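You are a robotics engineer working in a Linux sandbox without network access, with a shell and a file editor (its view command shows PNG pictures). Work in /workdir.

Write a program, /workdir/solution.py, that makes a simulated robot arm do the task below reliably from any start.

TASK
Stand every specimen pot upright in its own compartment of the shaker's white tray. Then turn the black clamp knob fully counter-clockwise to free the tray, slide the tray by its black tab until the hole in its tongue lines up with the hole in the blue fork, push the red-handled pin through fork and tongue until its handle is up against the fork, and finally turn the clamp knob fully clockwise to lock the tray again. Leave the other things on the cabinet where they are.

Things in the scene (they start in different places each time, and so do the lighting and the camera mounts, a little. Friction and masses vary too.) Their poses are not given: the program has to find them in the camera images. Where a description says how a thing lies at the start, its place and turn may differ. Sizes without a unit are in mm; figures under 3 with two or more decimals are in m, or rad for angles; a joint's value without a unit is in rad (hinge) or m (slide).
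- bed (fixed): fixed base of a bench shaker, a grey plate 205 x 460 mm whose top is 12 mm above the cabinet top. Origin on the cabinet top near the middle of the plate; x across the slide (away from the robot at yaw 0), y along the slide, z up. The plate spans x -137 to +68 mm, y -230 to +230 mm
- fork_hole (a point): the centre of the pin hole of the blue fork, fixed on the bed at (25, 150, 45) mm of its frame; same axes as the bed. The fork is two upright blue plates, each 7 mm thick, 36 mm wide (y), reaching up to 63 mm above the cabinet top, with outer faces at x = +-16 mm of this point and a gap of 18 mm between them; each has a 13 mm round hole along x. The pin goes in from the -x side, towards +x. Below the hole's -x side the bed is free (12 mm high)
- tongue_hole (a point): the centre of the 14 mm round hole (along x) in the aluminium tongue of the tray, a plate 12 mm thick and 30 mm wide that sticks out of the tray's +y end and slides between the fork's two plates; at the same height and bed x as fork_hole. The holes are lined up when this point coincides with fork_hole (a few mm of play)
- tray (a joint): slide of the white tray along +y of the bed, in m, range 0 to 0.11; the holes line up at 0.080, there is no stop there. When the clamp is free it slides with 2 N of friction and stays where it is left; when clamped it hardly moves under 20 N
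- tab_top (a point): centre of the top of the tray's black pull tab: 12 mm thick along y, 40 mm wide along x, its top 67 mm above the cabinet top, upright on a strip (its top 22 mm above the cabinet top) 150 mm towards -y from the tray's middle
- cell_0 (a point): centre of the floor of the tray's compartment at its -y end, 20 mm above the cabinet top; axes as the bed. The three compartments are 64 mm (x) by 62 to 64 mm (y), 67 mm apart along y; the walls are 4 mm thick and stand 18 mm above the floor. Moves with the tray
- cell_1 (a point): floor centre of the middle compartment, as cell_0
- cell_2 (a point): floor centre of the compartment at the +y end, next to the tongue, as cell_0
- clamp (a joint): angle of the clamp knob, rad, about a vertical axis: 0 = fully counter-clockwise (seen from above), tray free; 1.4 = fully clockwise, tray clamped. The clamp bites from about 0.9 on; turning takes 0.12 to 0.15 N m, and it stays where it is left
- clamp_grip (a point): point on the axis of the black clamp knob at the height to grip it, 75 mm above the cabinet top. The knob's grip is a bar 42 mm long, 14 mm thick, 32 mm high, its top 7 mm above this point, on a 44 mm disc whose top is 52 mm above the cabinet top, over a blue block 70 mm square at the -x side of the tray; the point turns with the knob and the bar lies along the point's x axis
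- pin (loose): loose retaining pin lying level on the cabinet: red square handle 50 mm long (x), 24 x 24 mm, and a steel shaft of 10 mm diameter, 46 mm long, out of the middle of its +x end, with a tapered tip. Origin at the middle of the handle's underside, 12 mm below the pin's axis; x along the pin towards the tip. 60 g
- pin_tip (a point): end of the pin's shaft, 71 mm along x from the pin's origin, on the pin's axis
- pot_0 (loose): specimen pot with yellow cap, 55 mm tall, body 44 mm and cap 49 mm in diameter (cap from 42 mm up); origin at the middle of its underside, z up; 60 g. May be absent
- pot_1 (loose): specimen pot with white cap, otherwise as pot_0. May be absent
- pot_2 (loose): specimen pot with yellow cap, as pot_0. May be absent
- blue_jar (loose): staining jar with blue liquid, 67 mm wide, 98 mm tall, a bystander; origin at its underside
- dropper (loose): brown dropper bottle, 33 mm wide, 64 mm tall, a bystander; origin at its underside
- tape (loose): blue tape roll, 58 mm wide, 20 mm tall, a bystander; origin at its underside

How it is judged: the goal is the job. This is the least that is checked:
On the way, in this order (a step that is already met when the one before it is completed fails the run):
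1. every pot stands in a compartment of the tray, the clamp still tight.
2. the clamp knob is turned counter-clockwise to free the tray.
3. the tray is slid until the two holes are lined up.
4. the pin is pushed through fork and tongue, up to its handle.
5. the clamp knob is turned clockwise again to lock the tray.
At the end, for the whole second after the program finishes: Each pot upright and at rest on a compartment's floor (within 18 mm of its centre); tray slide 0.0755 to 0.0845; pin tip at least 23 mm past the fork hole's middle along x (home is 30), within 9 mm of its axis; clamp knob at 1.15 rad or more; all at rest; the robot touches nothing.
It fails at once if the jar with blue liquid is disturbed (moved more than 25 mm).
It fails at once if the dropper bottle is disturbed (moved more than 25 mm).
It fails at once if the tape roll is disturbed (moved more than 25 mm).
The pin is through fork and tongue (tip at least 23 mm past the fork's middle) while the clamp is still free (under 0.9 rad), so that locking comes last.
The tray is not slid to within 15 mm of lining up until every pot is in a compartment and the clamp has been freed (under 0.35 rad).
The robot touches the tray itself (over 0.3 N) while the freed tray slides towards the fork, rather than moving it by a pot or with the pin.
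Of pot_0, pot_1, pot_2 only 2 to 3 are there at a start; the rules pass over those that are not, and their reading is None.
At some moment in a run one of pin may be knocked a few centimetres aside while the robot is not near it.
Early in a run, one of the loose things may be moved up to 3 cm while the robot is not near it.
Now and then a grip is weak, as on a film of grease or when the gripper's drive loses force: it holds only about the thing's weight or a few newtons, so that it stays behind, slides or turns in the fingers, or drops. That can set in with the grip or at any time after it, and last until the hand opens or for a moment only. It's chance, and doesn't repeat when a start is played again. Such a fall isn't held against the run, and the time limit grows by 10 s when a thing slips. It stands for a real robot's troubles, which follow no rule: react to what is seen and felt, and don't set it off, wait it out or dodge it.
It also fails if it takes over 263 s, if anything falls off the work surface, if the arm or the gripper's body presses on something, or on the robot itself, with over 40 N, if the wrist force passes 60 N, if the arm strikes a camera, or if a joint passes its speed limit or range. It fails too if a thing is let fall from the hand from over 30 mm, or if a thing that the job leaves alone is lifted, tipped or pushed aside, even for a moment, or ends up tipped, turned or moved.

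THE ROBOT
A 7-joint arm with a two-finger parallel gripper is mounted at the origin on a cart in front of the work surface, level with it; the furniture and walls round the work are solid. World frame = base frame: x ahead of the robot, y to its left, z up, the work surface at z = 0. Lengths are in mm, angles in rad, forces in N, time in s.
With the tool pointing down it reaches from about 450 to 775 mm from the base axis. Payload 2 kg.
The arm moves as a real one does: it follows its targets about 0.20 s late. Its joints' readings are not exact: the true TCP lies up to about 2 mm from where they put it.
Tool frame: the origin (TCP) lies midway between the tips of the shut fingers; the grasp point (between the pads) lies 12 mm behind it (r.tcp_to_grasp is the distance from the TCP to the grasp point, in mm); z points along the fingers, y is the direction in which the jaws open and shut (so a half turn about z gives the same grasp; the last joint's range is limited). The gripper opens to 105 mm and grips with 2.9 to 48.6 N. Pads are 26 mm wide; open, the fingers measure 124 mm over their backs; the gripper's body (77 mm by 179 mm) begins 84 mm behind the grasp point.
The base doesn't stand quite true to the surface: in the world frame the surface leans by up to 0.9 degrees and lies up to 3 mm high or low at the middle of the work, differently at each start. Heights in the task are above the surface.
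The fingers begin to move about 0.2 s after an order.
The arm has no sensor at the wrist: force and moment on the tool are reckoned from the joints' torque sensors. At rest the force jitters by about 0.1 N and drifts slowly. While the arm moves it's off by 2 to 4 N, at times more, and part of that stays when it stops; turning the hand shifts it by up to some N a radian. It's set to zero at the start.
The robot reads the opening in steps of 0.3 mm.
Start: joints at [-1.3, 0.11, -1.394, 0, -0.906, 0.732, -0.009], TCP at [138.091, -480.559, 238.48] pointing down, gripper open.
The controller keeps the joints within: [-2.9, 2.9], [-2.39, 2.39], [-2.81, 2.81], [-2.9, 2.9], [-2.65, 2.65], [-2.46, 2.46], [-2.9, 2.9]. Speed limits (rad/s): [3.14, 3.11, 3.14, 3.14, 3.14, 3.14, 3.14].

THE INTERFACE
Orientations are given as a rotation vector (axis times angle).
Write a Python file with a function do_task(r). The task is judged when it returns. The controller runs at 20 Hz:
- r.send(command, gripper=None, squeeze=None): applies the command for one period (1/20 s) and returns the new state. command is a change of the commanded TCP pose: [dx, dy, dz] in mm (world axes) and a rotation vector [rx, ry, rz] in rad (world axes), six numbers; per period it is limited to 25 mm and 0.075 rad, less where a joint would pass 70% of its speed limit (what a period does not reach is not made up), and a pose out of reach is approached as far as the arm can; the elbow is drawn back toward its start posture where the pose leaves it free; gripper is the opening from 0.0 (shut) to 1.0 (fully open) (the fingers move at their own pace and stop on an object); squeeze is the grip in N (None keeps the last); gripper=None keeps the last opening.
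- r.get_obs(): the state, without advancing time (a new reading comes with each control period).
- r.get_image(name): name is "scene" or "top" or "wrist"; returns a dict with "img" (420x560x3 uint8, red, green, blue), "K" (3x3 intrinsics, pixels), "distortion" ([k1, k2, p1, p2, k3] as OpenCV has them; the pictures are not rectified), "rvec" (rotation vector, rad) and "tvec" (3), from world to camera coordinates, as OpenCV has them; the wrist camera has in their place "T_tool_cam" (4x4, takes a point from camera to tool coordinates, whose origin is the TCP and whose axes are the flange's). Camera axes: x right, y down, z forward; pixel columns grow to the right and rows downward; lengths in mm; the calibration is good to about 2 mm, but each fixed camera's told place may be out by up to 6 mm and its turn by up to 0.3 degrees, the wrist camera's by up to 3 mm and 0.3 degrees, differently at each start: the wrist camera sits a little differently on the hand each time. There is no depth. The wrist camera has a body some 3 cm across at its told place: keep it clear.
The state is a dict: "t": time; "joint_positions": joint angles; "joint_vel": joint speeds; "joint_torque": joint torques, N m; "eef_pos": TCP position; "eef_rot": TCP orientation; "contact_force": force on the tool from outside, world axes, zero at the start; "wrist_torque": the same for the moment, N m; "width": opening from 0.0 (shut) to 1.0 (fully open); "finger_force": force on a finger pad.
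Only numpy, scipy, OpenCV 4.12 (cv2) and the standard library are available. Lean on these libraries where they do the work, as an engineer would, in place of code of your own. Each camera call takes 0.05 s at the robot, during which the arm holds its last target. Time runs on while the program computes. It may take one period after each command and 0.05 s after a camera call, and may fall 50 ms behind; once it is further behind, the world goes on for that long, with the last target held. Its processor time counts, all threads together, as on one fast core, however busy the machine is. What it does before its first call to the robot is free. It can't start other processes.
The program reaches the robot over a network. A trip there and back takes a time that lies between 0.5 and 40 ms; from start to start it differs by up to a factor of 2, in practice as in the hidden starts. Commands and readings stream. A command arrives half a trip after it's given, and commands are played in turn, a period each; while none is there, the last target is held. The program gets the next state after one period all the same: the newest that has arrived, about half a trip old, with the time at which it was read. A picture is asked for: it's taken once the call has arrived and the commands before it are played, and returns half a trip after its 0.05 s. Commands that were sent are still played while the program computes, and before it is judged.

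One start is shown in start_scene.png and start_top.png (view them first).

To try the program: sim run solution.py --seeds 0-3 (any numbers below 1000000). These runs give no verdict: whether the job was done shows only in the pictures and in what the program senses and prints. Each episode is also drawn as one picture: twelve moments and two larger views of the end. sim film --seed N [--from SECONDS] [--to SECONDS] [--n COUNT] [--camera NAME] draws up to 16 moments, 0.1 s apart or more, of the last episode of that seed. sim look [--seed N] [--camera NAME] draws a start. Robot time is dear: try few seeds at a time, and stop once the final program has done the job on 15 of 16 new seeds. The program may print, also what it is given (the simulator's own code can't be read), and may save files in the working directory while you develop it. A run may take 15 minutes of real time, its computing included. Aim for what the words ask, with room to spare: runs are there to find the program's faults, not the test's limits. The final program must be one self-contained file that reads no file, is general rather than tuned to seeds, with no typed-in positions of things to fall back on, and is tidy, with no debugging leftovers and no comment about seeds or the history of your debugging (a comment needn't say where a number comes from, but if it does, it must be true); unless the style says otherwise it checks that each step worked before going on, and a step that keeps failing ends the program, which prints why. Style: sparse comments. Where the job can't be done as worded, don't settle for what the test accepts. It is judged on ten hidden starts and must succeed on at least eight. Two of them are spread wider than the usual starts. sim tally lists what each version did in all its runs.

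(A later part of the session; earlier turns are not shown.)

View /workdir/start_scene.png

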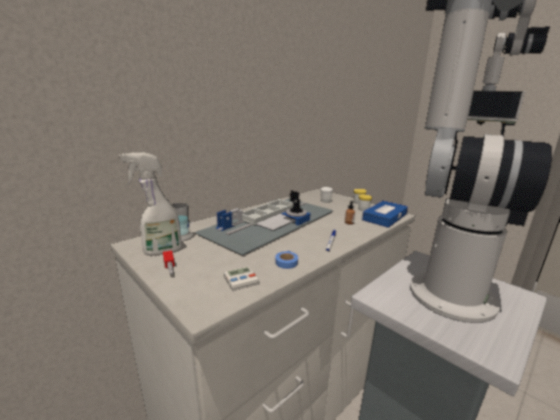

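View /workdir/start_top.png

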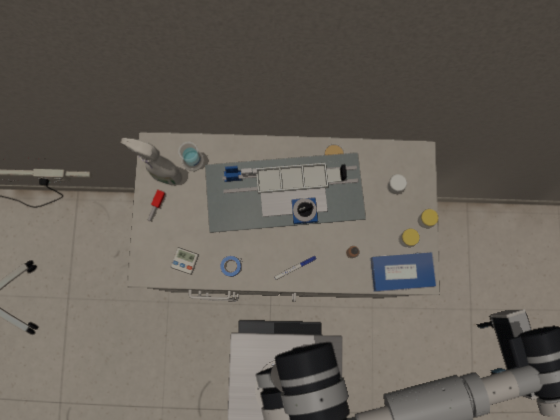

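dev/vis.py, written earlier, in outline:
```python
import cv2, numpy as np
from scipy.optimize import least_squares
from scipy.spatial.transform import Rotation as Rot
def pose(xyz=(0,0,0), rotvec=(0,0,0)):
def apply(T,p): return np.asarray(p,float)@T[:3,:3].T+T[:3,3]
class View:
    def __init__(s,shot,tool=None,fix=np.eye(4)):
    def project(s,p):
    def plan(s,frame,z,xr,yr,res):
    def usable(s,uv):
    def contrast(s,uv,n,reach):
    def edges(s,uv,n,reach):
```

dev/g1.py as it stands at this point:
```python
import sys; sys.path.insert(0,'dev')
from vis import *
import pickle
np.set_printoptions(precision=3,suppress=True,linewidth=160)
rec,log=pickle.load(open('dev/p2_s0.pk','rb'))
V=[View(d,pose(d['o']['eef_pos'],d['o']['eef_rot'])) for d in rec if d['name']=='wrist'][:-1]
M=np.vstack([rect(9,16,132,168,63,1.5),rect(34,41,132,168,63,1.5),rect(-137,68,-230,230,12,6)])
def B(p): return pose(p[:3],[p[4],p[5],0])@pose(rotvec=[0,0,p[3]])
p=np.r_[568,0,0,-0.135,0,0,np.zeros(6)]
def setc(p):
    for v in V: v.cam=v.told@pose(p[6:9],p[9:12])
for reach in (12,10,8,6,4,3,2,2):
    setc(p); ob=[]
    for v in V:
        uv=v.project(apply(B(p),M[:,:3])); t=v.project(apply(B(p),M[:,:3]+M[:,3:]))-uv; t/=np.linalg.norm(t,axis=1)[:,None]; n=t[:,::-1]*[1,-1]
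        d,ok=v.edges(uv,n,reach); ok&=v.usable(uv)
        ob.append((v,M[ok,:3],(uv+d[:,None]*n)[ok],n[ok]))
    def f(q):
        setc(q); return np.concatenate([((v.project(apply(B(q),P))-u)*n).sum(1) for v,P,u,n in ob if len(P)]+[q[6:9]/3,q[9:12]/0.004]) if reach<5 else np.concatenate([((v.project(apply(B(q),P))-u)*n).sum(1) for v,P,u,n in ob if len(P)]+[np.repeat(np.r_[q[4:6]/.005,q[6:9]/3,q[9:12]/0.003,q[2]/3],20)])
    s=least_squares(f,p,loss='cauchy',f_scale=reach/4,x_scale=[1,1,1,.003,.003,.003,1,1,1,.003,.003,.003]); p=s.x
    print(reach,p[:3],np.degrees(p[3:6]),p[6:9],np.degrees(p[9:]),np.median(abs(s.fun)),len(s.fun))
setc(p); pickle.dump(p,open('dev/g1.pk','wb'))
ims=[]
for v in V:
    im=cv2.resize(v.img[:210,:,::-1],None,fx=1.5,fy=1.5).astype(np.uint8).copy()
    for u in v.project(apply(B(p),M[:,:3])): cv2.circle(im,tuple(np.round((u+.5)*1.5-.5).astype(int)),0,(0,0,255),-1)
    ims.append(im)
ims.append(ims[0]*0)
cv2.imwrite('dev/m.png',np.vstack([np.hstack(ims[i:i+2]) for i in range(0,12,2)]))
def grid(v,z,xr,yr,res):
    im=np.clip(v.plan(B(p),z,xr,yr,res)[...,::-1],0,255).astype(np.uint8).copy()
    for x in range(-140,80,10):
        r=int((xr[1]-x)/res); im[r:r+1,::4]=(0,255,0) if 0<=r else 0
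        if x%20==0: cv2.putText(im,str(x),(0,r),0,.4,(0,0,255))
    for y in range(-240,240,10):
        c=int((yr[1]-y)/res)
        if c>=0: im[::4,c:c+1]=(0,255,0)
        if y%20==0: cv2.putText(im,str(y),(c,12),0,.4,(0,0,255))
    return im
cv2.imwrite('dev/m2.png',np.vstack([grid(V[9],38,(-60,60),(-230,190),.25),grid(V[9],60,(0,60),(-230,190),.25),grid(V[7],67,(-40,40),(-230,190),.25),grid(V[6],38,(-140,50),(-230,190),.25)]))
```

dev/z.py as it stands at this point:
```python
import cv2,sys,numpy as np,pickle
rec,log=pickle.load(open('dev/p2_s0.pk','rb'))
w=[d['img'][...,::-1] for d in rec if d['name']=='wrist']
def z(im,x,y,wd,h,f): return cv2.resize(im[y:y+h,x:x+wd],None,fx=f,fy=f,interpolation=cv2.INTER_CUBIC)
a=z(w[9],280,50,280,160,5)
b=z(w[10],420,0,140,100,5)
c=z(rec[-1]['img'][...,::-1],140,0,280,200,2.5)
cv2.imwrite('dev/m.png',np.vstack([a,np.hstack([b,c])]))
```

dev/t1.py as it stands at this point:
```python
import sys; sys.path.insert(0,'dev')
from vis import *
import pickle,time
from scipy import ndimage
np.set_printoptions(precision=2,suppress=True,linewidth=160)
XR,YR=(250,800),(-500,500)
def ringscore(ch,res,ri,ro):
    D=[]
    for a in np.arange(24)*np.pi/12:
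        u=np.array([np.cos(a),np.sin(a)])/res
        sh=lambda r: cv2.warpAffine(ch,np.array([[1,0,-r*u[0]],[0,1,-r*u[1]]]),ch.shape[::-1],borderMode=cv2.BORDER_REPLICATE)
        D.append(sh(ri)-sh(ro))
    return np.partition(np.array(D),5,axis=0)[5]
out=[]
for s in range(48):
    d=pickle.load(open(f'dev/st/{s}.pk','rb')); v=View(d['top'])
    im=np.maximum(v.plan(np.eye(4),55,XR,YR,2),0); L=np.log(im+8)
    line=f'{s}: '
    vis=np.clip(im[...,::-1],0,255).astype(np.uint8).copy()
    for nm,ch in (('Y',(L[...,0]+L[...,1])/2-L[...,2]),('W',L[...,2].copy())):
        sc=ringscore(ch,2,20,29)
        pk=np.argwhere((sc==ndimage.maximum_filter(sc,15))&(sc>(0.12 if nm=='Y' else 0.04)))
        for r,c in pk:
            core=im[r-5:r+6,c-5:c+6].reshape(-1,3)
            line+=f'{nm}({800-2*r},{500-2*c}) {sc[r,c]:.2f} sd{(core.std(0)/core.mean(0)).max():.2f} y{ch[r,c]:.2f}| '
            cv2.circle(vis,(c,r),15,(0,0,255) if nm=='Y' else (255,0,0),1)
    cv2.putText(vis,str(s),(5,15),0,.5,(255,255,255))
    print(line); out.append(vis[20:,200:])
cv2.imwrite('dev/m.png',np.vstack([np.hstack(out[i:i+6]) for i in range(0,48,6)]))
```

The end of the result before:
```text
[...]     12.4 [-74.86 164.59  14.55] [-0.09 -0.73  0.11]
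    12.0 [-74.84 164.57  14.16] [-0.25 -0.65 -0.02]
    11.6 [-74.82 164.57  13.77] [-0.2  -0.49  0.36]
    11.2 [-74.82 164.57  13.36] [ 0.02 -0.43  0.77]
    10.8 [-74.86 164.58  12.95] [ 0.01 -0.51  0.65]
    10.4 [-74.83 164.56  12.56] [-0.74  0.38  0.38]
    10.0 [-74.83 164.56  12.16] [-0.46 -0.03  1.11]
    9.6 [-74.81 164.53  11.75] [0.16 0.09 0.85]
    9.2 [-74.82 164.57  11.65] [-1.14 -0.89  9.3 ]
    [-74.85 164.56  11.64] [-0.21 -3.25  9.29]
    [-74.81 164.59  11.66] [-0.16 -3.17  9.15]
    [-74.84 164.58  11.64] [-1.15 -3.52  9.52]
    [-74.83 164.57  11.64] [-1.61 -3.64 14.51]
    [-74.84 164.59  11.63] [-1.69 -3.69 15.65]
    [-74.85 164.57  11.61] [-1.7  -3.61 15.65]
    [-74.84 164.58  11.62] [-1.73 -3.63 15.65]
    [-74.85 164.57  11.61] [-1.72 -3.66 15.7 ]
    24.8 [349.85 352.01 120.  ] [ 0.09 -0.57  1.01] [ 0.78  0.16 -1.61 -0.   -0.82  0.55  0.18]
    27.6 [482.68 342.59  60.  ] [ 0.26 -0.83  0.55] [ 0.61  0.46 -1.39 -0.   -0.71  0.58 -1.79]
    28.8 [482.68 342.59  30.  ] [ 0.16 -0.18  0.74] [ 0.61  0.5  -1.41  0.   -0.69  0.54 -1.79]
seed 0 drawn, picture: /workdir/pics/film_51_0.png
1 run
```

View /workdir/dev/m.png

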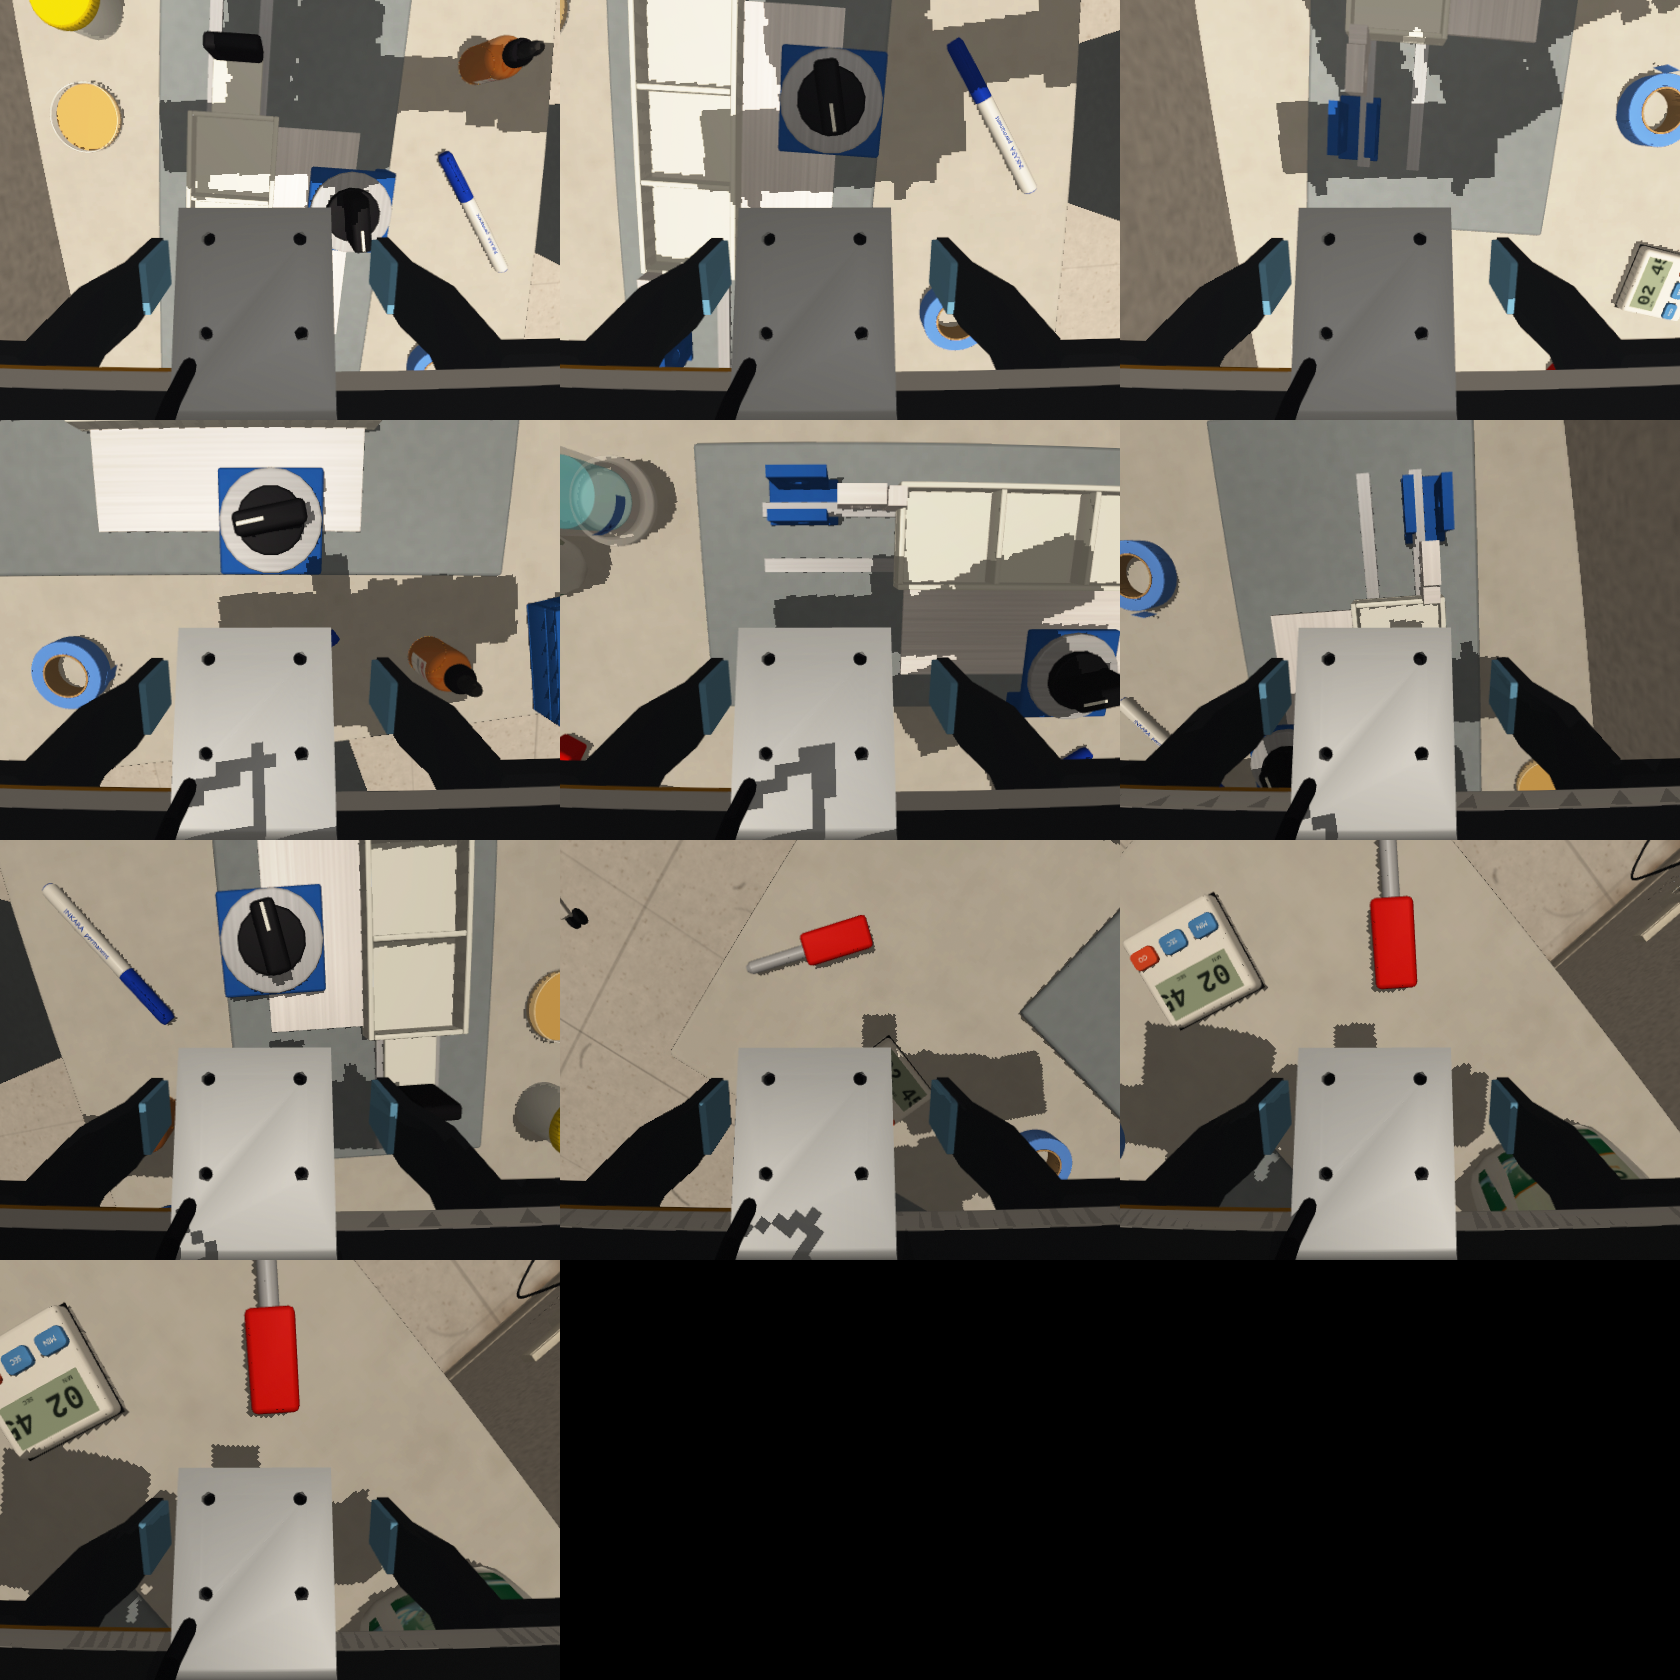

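```bash
cd /workdir; cat > dev/g2.py <<'E'
import sys; sys.path.insert(0,'dev')
from vis import *
import pickle
np.set_printoptions(precision=3,suppress=True,linewidth=160)
V=[]
for f in ('p2_s0','p4'):
    rec,log=pickle.load(open(f'dev/{f}.pk','rb'))
    w=[View(d,pose(d['o']['eef_pos'],d['o']['eef_rot'])) for d in rec if d['name']=='wrist']
    V+=w[:-1] if f!='p4' else w[:7]
def circ(x,y,z,r,n=48):
    a=np.arange(n)*2*np.pi/n; return np.c_[x+r*np.cos(a),y+r*np.sin(a),z+0*a,-np.sin(a),np.cos(a),0*a]
def rect(x0,x1,y0,y1,z,nx,ny):
    c=np.array([[x0,y0,z],[x1,y0,z],[x1,y1,z],[x0,y1,z]],float); P=[]
    for a,b,n in zip(c,np.roll(c,-1,0),(nx,ny,nx,ny)):
        t=(np.arange(n)+1)/(n+1); P.append(np.c_[a+t[:,None]*(b-a),np.tile((b-a)/np.linalg.norm(b-a),(n,1))])
    return np.vstack(P)
G=dict(m=-19.5,hl=102.5,hw=36,il=98.5,zt=38,t0=115,t1=145,tz=60,kx=-100,ky=-50,bz=40,bh=35,rz=44,rr=33,dr=22,dz=52,tab=-150,tabw=6,pe=0,pz=12,fe=0,fy=0,fx=0)
def model(g):
    g=dict(zip(G,g)); m=g['m']; e=g['pe']; fe=g['fe'];fy=g['fy'];fx=g['fx']
    return np.vstack([rect(9-fe+fx,16+fe+fx,132-fe+fy,168+fe+fy,63,4,20),rect(34-fe+fx,41+fe+fx,132-fe+fy,168+fe+fy,63,4,20),rect(-137-e,68+e,-230-e,230+e,g['pz'],30,70),
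      rect(-g['hw'],g['hw'],m-g['hl'],m+g['hl'],g['zt'],16,40),rect(-32,32,m-g['il'],m-35.5,38,12,12),rect(-32,32,m-31.5,m+31.5,38,12,12),rect(-32,32,m+35.5,m+g['il'],38,12,12),
      rect(19,31,m+g['t0'],m+g['t1'],g['tz'],8,15),rect(g['kx']-g['bh'],g['kx']+g['bh'],g['ky']-g['bh'],g['ky']+g['bh'],g['bz'],15,15),circ(g['kx'],g['ky'],g['rz'],g['rr']),circ(g['kx'],g['ky'],g['dz'],g['dr']),
      rect(-20,20,m+g['tab']-g['tabw'],m+g['tab']+g['tabw'],67,12,3)])
def B(p): return pose(p[:3],[p[4],p[5],0])@pose(rotvec=[0,0,p[3]])
g0=np.array(list(G.values()),float)
p=np.r_[pickle.load(open('dev/g1.pk','rb')),g0]
def setc(p):
    for v in V: v.cam=v.told@pose(p[6:9],p[9:12])
for reach in (4,3,3,2,2,1.5,1.5):
    setc(p); ob=[]; M=model(p[12:])
    for v in V:
        uv=v.project(apply(B(p),M[:,:3])); t=v.project(apply(B(p),M[:,:3]+M[:,3:]))-uv; t/=np.linalg.norm(t,axis=1)[:,None]; n=t[:,::-1]*[1,-1]
        d,ok=v.edges(uv,n,reach); ok&=v.usable(uv)
        if ok.any(): ob.append((v,ok,(uv+d[:,None]*n)[ok],n[ok]))
    def f(q):
        setc(q); W=apply(B(q),model(q[12:])[:,:3]); return np.concatenate([((v.project(W[k])-u)*n).sum(1) for v,k,u,n in ob]+[q[6:9]/3,q[9:12]/0.004,(q[12:]-g0)/5])
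    s=least_squares(f,p,loss='cauchy',f_scale=reach/4,x_scale='jac',max_nfev=15); p=s.x
    print(reach,p[:3],np.degrees(p[3:6]),p[6:9],np.degrees(p[9:12]),np.median(abs(s.fun)),len(s.fun))
print({k:round(float(x),2) for k,x in zip(G,p[12:])})
setc(p)
def grid(v,z,xr,yr,res):
    im=np.clip(v.plan(B(p),z,xr,yr,res)[...,::-1]**.7*5,0,255).astype(np.uint8).copy()
    for x in range(-140,80,10):
        r=int((xr[1]-x)/res)
        if r>=0: im[r:r+1,::4]=(0,255,0);cv2.putText(im,str(x),(0,r),0,.4,(0,0,255))
    for y in range(-240,240,10):
        c=int((yr[1]-y)/res)
        if c>=0: im[::4,c:c+1]=(0,255,0);cv2.putText(im,str(y),(c,12),0,.4,(0,0,255))
    return im
cv2.imwrite('dev/m2.png',np.vstack([np.hstack([grid(V[i],82,(-140,-60),(-90,-10),.16) for i in (12,14,17)]),np.hstack([grid(V[i],60,(-10,70),(90,170),.16) for i in (13,15,16)])]))
rec,log=pickle.load(open('dev/p2_s0.pk','rb'))
E
python3 dev/g2.py
```

View /workdir/dev/m2.png

```text
4 [567.908  -0.443   4.379] [-7.626  0.605  0.495] [-2.411  0.142  0.134] [0.207 0.299 0.019] 0.26254387660688605 3608
3 [567.902  -0.436   5.607] [-7.626  0.546  0.51 ] [-2.441  0.45  -0.722] [0.227 0.309 0.019] 0.25832834729234116 3582
3 [567.9    -0.44    5.907] [-7.627  0.542  0.512] [-2.452  0.533 -0.985] [0.23  0.311 0.021] 0.26005364231002565 3587
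2 [567.892  -0.436   5.707] [-7.628  0.527  0.518] [-2.449  0.438 -0.7  ] [0.227 0.312 0.02 ] 0.24409763768756915 3564
2 [567.888  -0.435   5.802] [-7.629  0.525  0.52 ] [-2.444  0.475 -0.776] [0.231 0.31  0.021] 0.24593833169180715 3559
1.5 [567.891  -0.434   5.271] [-7.626  0.514  0.519] [-2.434  0.327 -0.21 ] [0.23  0.309 0.019] 0.2324529409306939 3524
1.5 [567.894  -0.434   5.176] [-7.625  0.515  0.52 ] [-2.429  0.295 -0.116] [0.229 0.309 0.018] 0.22933427508121834 3521
{'m': -19.33, 'hl': 102.62, 'hw': 35.78, 'il': 98.7, 'zt': 37.08, 't0': 114.92, 't1': 144.98, 'tz': 59.77, 'kx': -99.92, 'ky': -49.76, 'bz': 34.02, 'bh': 35.13, 'rz': 43.22, 'rr': 33.22, 'dr': 21.52, 'dz': 51.15, 'tab': -150.26, 'tabw': 4.74, 'pe': 0.15, 'pz': 8.38, 'fe': -0.03, 'fy': -0.15, 'fx': -0.15}
/workdir/dev/g2.py:42: RuntimeWarning: invalid value encountered in power
  im=np.clip(v.plan(B(p),z,xr,yr,res)[...,::-1]**.7*5,0,255).astype(np.uint8).copy()
/workdir/dev/g2.py:42: RuntimeWarning: invalid value encountered in cast
  im=np.clip(v.plan(B(p),z,xr,yr,res)[...,::-1]**.7*5,0,255).astype(np.uint8).copy()
```

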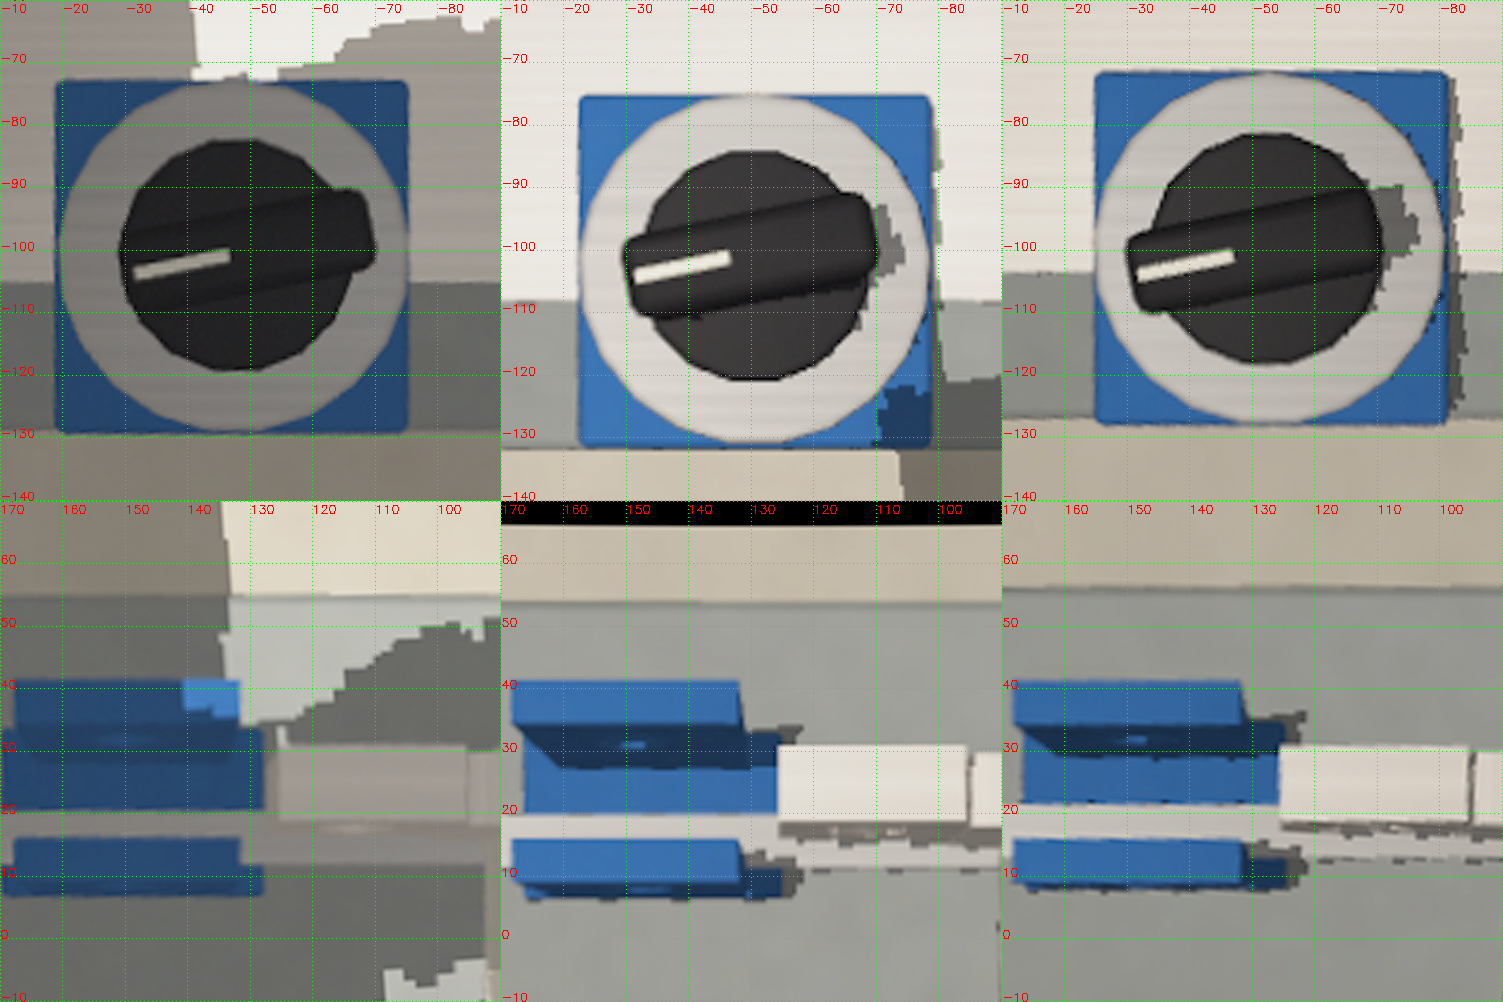

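```bash
cd /workdir; cat > dev/part1.py <<'E'
"""Load the shaker's tray with the pots, then free, slide, pin and lock it.

Lengths are in mm, angles in rad. Things are placed in the frame of the shaker's bed.
"""
import itertools

import cv2
import numpy as np
from scipy import ndimage
from scipy.optimize import least_squares
from scipy.spatial.transform import Rotation

DT = 0.05
JAW_SPAN = 105.0
WRIST_RANGE = 2.75
WRIST_ROWS = 195  # the hand hides the wrist picture below this row
VIEW_AHEAD = 85.0  # from the TCP to the middle of what the wrist camera sees
DOWN = np.diag([-1.0, 1.0, -1.0, 1.0])
WORK_AREA = (-60, 0), (320, 520)

BED_TOP = 12.0
CELL_FLOOR = 20.0
CELL_PITCH = 67.0
LINED_UP = 80.0
FORK_HOLE = np.array([25.0, 150.0, 45.0])
FORK_FACE = 9.0
KNOB = np.array([-100.0, -50.0])
CLAMP_FREE, CLAMP_LOCKED = 0.0, 1.4
CAP_RADIUS, POT_HEIGHT = 24.5, 55.0
PIN_TIP = 71.0


class Failure(Exception):
    pass


# Geometry

def pose(xyz=(0, 0, 0), rotvec=(0, 0, 0)):
    T = np.eye(4)
    T[:3, :3] = cv2.Rodrigues(np.array(rotvec, float))[0]
    T[:3, 3] = xyz
    return T


def flat(x, y, yaw=0.0, z=0.0):
    return pose((x, y, z), (0, 0, yaw))


def apply(T, points):
    return np.asarray(points, float) @ T[:3, :3].T + T[:3, 3]


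def wrap(angle):
    return (angle + np.pi) % (2 * np.pi) - np.pi


def unit(angle):
    return np.array([np.cos(angle), np.sin(angle)])


def hand(xyz, yaw, pitch=0.0, roll=0.0):
    """Tool pose pointing down, with the wrist camera on the side that yaw points to."""
    return pose(xyz, Rotation.from_euler("ZYX", [yaw, pitch, roll]).as_rotvec()) @ DOWN


def raised(T, height):
    return pose((0, 0, height)) @ T


def hand_coords(T):
    """Position, yaw, pitch and roll of a world pose; the yaw is the one the last joint can reach."""
    yaw, pitch, roll = Rotation.from_matrix((T @ DOWN)[:3, :3]).as_euler("ZYX")
    bearing = np.arctan2(T[1, 3], T[0, 3])
    return np.r_[T[:3, 3], bearing + wrap(yaw - bearing), pitch, roll]


def between(start, end, fractions):
    a, b = hand_coords(start), hand_coords(end)
    return [hand(q[:3], *q[3:]) for q in a + np.outer(fractions, b - a)]


def reachable(T):
    q = hand_coords(T)
    flange = apply(T, (0, 0, -330))
    return (abs(q[3] - np.arctan2(q[1], q[0])) < WRIST_RANGE
            and 370 < np.hypot(*flange[:2]) < 775 - 0.3 * max(q[2] - 130, 0))


# Outlines: rows of a point on an edge and the edge's direction

def line(a, b, count):
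    a, b = np.array(a, float), np.array(b, float)
    points = np.linspace(a, b, count + 2)[1:-1]
    return np.hstack([points, np.tile((b - a) / np.linalg.norm(b - a), (count, 1))])


def rectangle(x0, x1, y0, y1, z, nx, ny):
    return np.vstack([line((x0, y, z), (x1, y, z), nx) for y in (y0, y1)]
                     + [line((x, y0, z), (x, y1, z), ny) for x in (x0, x1)])


def circle(centre, z, radius, count=48):
    c, s = unit(np.arange(count) * 2 * np.pi / count)
    return np.c_[centre[0] + radius * c, centre[1] + radius * s, z + 0 * c, -s, c, 0 * c]


def placed(T, outline):
    return np.hstack([apply(T, outline[:, :3]), outline[:, 3:] @ T[:3, :3].T])


FORK_EDGES = np.vstack([rectangle(x, x + 7, 132, 168, 63, 4, 18) for x in (9, 34)])
BED_EDGES = np.vstack([FORK_EDGES, rectangle(-137, 68, -230, 230, 9.5, 20, 45),
                       rectangle(-135, -65, -85, -15, 35, 12, 12), circle(KNOB, 44, 33.2)])
TONGUE_EDGES = rectangle(19, 31, 115, 145, 60, 8, 10)
TRAY_EDGES = np.vstack([TONGUE_EDGES, rectangle(-36, 36, -102.5, 102.5, 38, 14, 30),
                        rectangle(-20, 20, -155.5, -144.5, 66, 10, 2)]
                       + [rectangle(-32, 32, y - 31.5, y + 31.5, 38, 10, 6) for y in (-67, 0, 67)])
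HANDLE_EDGES = rectangle(-25, 25, -12, 12, 21.5, 18, 8)
SHAFT_EDGES = np.vstack([line((27, y, 12), (63, y, 12), 16) for y in (-5, 5)])
TIP_EDGE = line((PIN_TIP, -2, 12), (PIN_TIP, 2, 12), 5)


def tray_frame(slide):
    return flat(0, slide - 60)


def shaker_edges(slide):
    return np.vstack([BED_EDGES, placed(tray_frame(slide), TRAY_EDGES)])


# Vision

class View:
    """A picture and the world pose of the camera that took it."""

    def __init__(self, shot, tool=None):
        self.img = shot["img"].astype(np.float32)
        self.K = np.array(shot["K"], float)
        self.distortion = np.array(shot["distortion"], float)
        self.tool = tool
        if tool is None:
            self.rows = len(self.img) - 4
            self.cam = np.linalg.inv(pose(np.ravel(shot["tvec"]), np.ravel(shot["rvec"])))
        else:
            self.rows = WRIST_ROWS
            self.mount = np.array(shot["T_tool_cam"], float)
            self.cam = tool @ self.mount

    def calibrate(self, error):
        """Apply the mount's shift (3) and turn (3), and the lean of the hand on the arm (2)."""
        bearing = flat(0, 0, np.arctan2(self.tool[1, 3], self.tool[0, 3]))
        tool = self.tool.copy()
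        tool[:3, :3] = (pose(rotvec=apply(bearing, (*error[6:], 0))) @ tool)[:3, :3]
        self.cam = tool @ self.mount @ pose(error[:3], error[3:6])

    def project(self, points):
        local = (points - self.cam[:3, 3]) @ self.cam[:3, :3]
        zero = np.zeros(3)
        return cv2.projectPoints(local[:, None], zero, zero, self.K, self.distortion)[0][:, 0]

    def ray(self, pixel):
        xy = cv2.undistortPoints(np.array([[pixel]], float), self.K, self.distortion)[0, 0]
        return self.cam[:3, :3] @ np.r_[xy, 1]

    def trace(self, outline):
        """Pixels of an outline, its normals there, and which of them are in the picture."""
        uv = self.project(outline[:, :3])
        along = self.project(outline[:, :3] + outline[:, 3:]) - uv
        normal = along[:, ::-1] * (1, -1) / np.linalg.norm(along, axis=1, keepdims=True)
        seen = (uv > 4).all(1) & (uv < (self.img.shape[1] - 4, self.rows)).all(1)
        return uv, normal, seen

    def profile(self, uv, normal, reach):
        """Colour step and brightness every half pixel across an edge."""
        offsets = np.arange(-reach - 0.5, reach + 0.6, 0.5)
        colour = 0
        for side in (-1, 0, 1):
            at = (uv + side * normal[:, ::-1] * (1, -1))[:, None] + offsets[:, None] * normal[:, None]
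            colour += cv2.remap(self.img, at.astype(np.float32), None, cv2.INTER_LINEAR,
                                borderMode=cv2.BORDER_REPLICATE) / 3
        step = np.linalg.norm(colour[:, 2:] - colour[:, :-2], axis=2)
        return offsets[1:-1], step, colour.mean(2)[:, 1:-1] + 25

    def nearest_edges(self, uv, normal, reach):
        offsets, step, light = self.profile(uv, normal, reach + 0.5)
        a, b, c = step[:, :-2], step[:, 1:-1], step[:, 2:]
        offsets, contrast = offsets[1:-1], b / light[:, 1:-1]
        merit = np.sqrt(np.minimum(contrast, 0.5)) * np.exp(-(offsets / reach) ** 2)
        merit *= (b >= a) & (b > c) & (contrast > 0.035)
        best = np.arange(len(uv)), merit.argmax(1)
        a, b, c = a[best], b[best], c[best]
        return offsets[best[1]] + 0.25 * (a - c) / np.minimum(a - 2 * b + c, -1e-6), merit[best] > 0

    def contrast(self, outline):
        uv, normal, seen = self.trace(outline)
        if not seen.any():
            return 0.0
        _, step, light = self.profile(uv[seen], normal[seen], 0.5)
        return np.minimum(step / light, 0.25).mean(1).sum() / len(outline)

    def support(self, outline, tolerance=1.0):
        """Share of the outline in the picture that lies on an edge."""
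        uv, normal, seen = self.trace(outline)
        offset, found = self.nearest_edges(uv, normal, 2.0)
        return (seen & found & (np.abs(offset) < tolerance)).sum() / max(seen.sum(), 1)


class Plan:
    """A view redrawn from above, on the plane at height z of a frame."""

    def __init__(self, view, frame, z, centre, half, res):
        self.res, self.corner = res, np.subtract(centre, half)
        lift = np.array([[0, res, self.corner[0]], [res, 0, self.corner[1]], [0, 0, z], [0, 0, 1.0]])
        H = (np.linalg.inv(view.cam) @ frame @ lift)[:3]
        size = tuple(int(2 * h / res) + 1 for h in np.broadcast_to(half, 2)[::-1])
        u, v = cv2.initUndistortRectifyMap(view.K, view.distortion, np.linalg.inv(H), np.eye(3),
                                           size, cv2.CV_32FC1)
        self.seen = (u > 0) & (u < view.img.shape[1] - 1) & (v > 0) & (v < view.rows)
        self.log = np.log(cv2.remap(view.img, u, v, cv2.INTER_LINEAR, borderMode=cv2.BORDER_REPLICATE) + 8)

    def xy(self, indices):
        return self.corner + self.res * np.asarray(indices)

    def grid(self):
        return self.xy(np.indices(self.seen.shape).transpose(1, 2, 0))

    def tint(self):
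        """Red, green and blue on a log scale, relative to the commonest colour."""
        return (self.log - np.median(self.log[self.seen], axis=0)).transpose(2, 0, 1)

    def discs(self, channel, threshold):
        """Centres of cap-sized discs that stand out from their surroundings most of the way round."""
        def shifted(by):
            return cv2.warpAffine(channel, np.c_[np.eye(2), by / self.res], channel.shape[::-1],
                                  borderMode=cv2.BORDER_REPLICATE)
        steps = [shifted(20 * u) - shifted(29 * u) for u in unit(np.arange(24) * np.pi / 12).T]
        score = np.partition(steps, 5, axis=0)[5] * self.seen
        peaks = (score == ndimage.maximum_filter(score, int(30 / self.res))) & (score > threshold)
        return self.xy(np.argwhere(peaks)[np.argsort(-score[peaks])])


def largest_blob(mask):
    labels, count = ndimage.label(mask)
    if count == 0:
        return np.empty((0, 2))
    return np.argwhere(labels == 1 + np.bincount(labels.ravel())[1:].argmax())


def fit(views, outline, start, spread, reaches, extra=lambda p: ()):
    """Adjust the parameters until outline(p) lies on edges in all views; spread is their prior."""
    start, spread = np.array(start, float), np.array(spread, float)
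    p = start
    for reach in reaches:
        edges, matches = outline(p), []
        for view in views:
            uv, normal, seen = view.trace(edges)
            offset, found = view.nearest_edges(uv, normal, reach)
            use = seen & found
            if use.any():
                weight = 1 / np.hypot(1, 3 * offset[use] / reach) / max(reach / 2, 1)
                matches.append((view, use, (uv + offset[:, None] * normal)[use], normal[use] * weight[:, None]))

        def residuals(x):
            q = start + x * spread
            points = outline(q)[:, :3]
            gaps = [((view.project(points[use]) - uv) * n).sum(1) for view, use, uv, n in matches]
            return np.concatenate(gaps + [x, extra(q)])

        p = start + spread * least_squares(residuals, (p - start) / spread, method="dogbox", max_nfev=3).x
    return p


def find_shaker(top):
    """Bed frame and tray slide as the top camera has them."""
    plan = Plan(top, np.eye(4), 45, (540, 0), (280, 460), 4)
    red, _, blue = plan.tint()
    blueness = np.clip(blue - red - 0.2, 0, 0.5)
    grid = 4.0 * np.stack(np.mgrid[-45:46, -55:56], -1)
    best = []
    for yaw in np.arange(-0.7, 0.71, 0.03):
        local = grid @ flat(0, 0, yaw)[:2, :2]
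        fork = (np.abs(local - FORK_HOLE[:2]) < (16, 20)).all(-1)
        block = (np.abs(local - KNOB) < 37).all(-1) & (np.linalg.norm(local - KNOB, axis=-1) > 34)
        plate = (np.abs(local - (-35, 0)) < (100, 200)).all(-1)
        kernel = (fork / fork.sum() + block / block.sum() - 2 * plate / plate.sum()).astype(np.float32)
        score = cv2.filter2D(blueness, -1, kernel)
        best.append((score.max(), *plan.xy(np.unravel_index(score.argmax(), score.shape)), yaw))
    p = fit([top], lambda p: placed(flat(*p), BED_EDGES), max(best)[1:], (10, 10, 0.1), (4, 3, 2))
    slide = max(range(0, 112, 2), key=lambda s: top.contrast(placed(flat(*p) @ tray_frame(s), TRAY_EDGES)))
    p = fit([top], lambda p: placed(flat(*p[:3]), shaker_edges(p[3])), (*p, slide), (5, 5, 0.05, 5), (2, 1.5))
    if top.support(placed(flat(*p[:3]), BED_EDGES)) < 0.5:
        raise Failure("the shaker is not in the top picture")
    return flat(*p[:3]), p[3]


def fit_cap(view, frame, xy, height):
    """Centre and radius of a cap near xy, and the share of its rim that was seen."""
    def rim(p):
        return placed(frame, circle(p, height - 1.5, p[2]))
    reaches = (1.5, 1.5) if view.tool is None else (5, 3, 2, 1.5)
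    p = fit([view], rim, (*xy, CAP_RADIUS), (10, 10, 2), reaches)
    return p[:2], p[2], view.support(rim(p), 0.5 if view.tool is None else 1.0)


def find_pots(view, frame, centre, half, floor=0.0):
    """Colour and centre of each upright pot in an area."""
    plan = Plan(view, frame, floor + POT_HEIGHT, centre, half, 2)
    red, green, blue = plan.tint()
    pots = [("yellow", fit_cap(view, frame, xy, floor + POT_HEIGHT)[0])
            for xy in plan.discs((red + green) / 2 - blue, 0.4)]
    for xy in plan.discs(np.ascontiguousarray(blue), 0.06):
        xy, radius, share = fit_cap(view, frame, xy, floor + POT_HEIGHT)
        face = np.linalg.norm(plan.grid() - xy, axis=-1) < 16
        plain = face.any() and np.ptp((blue - red)[face]) < 0.15 and abs(np.median((blue - red)[face])) < 0.35
        if plain and share > 0.75 and abs(radius - CAP_RADIUS) < 2.5:
            pots.append(("white", xy))
    return pots


def find_handle(view, frame, centre, half, floor=0.0):
    """Middle and direction (either way) of the pin's red handle, or None."""
    plan = Plan(view, frame, floor + 22, centre, half, 1 if view.tool is not None else 2)
    red, green, blue = plan.log.transpose(2, 0, 1)
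    points = plan.xy(largest_blob((red - np.maximum(green, blue) > 0.75) & plan.seen))
    if len(points) * plan.res ** 2 < 600:
        return None
    long_axis = np.linalg.eigh(np.cov(points.T))[1][:, 1]
    return np.r_[points.mean(0), np.arctan2(long_axis[1], long_axis[0])]


def column(centre, radius, top, bottom=0.0):
    return np.vstack([circle(centre, z, radius, 16)[:, :3] for z in np.arange(top, bottom, -15)])


def find_tall_things(top, scene, frame):
    """Points on the jar and on the spray bottle, which are high enough to meet the hand's body."""
    things = [np.empty((0, 3))]
    plan = Plan(top, frame, 40, *WORK_AREA, 2)
    red, green, blue = plan.tint()
    liquid = largest_blob(ndimage.binary_opening((green - red > 0.2) & (np.abs(blue - green - 0.1) < 0.2)
                                                 & (green > -0.3), iterations=3))
    if len(liquid):
        things += [column(plan.xy(liquid.mean(0)), radius, 100) for radius in (18, 36)]

    def greenest(view, mask):
        r, g, b = np.log(view.img + 8).transpose(2, 0, 1)
        excess = g - np.maximum(r, b)
        return ndimage.gaussian_filter(np.clip(excess - 0.05, 0, 0.2), 3) * mask

    label = greenest(scene, 1)
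    if label.max() > 0.02:
        ray = scene.ray(np.unravel_index(label.argmax(), label.shape)[::-1])
        origin = scene.cam[:3, 3]
        spot = apply(np.linalg.inv(frame), origin + ray * (30 - origin[2]) / ray[2])
        things.append(spot[None])
    return np.vstack(things)
E
cat > dev/t2.py <<'E'
import sys; sys.path.insert(0,'dev')
from part1 import *
import pickle,time
np.set_printoptions(precision=1,suppress=True,linewidth=160)
out=[]
for s in range(48):
    d=pickle.load(open(f'dev/st/{s}.pk','rb')); v=View(d['top']); sc=View(d['scene'])
    t=time.process_time(); B,sl=find_shaker(v); t1=time.process_time()
    pots=find_pots(v,B,*WORK_AREA); t2=time.process_time()
    h=find_handle(v,B,*WORK_AREA); T=find_tall_things(v,sc,B)
    print(s,B[:2,3],round(np.degrees(np.arctan2(B[1,0],B[0,0])),1),round(sl,1),round(v.support(placed(B,BED_EDGES)),2),[(c[0],x.round().tolist()) for c,x in pots],apply(B,T[-1]),f'{t1-t:.2f} {t2-t1:.2f} {time.process_time()-t2:.2f}')
    im=d['top']['img'][...,::-1].copy()
    def dr(P,c):
        for u in v.project(apply(B,P[:,:3])): cv2.circle(im,tuple(np.round(u).astype(int)),0,c,-1)
    dr(shaker_edges(sl),(0,0,255)); dr(T,(255,0,255))
    for c,x in pots: dr(circle(x,55,28),(0,255,0))
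    dr(placed(flat(*h),HANDLE_EDGES),(255,255,0))
    out.append(im[105:305,110:460])
cv2.imwrite('dev/m.png',np.vstack([np.hstack(out[i:i+6]) for i in range(0,48,6)]))
E
python3 dev/t2.py
```

View /workdir/dev/m.png

```text
0 [573.3  -2.9] -8.1 38.0 0.89 [('y', [-63.0, -346.0]), ('y', [124.0, -198.0]), ('w', [50.0, -395.0])] [616.7 395.9  30. ] 0.25 0.28 0.03
1 [541.2 -10.1] 1.4 15.6 0.89 [('y', [-62.0, -349.0]), ('w', [99.0, -287.0])] [598.2 406.2  30. ] 0.22 0.28 0.04
2 [569.4  10. ] -6.7 30.1 0.86 [('y', [-55.0, -408.0]), ('y', [-75.0, -312.0]), ('w', [82.0, -287.0])] [601.7 334.6  30. ] 0.23 0.28 0.03
3 [556.7 -30.5] 2.4 5.9 0.65 [('y', [-116.0, -346.0]), ('w', [-25.0, -307.0])] [611.1 403.8  30. ] 0.23 0.27 0.03
4 [559.2  -7. ] -7.0 32.0 0.87 [('y', [77.0, -378.0]), ('w', [-80.0, -285.0])] [607.2 404.6  30. ] 0.24 0.27 0.03
5 [589.8  50.6] -4.6 17.7 0.89 [('y', [-31.0, -310.0]), ('w', [48.0, -388.0])] [620.6 400.7  30. ] 0.22 0.26 0.03
Traceback (most recent call last):
  File "/workdir/dev/t2.py", line 8, in <module>
    t=time.process_time(); B,sl=find_shaker(v); t1=time.process_time()
                                ~~~~~~~~~~~^^^
  File "/workdir/dev/part1.py", line 293, in find_shaker
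    raise Failure("the shaker is not in the top picture")
part1.Failure: the shaker is not in the top picture
```

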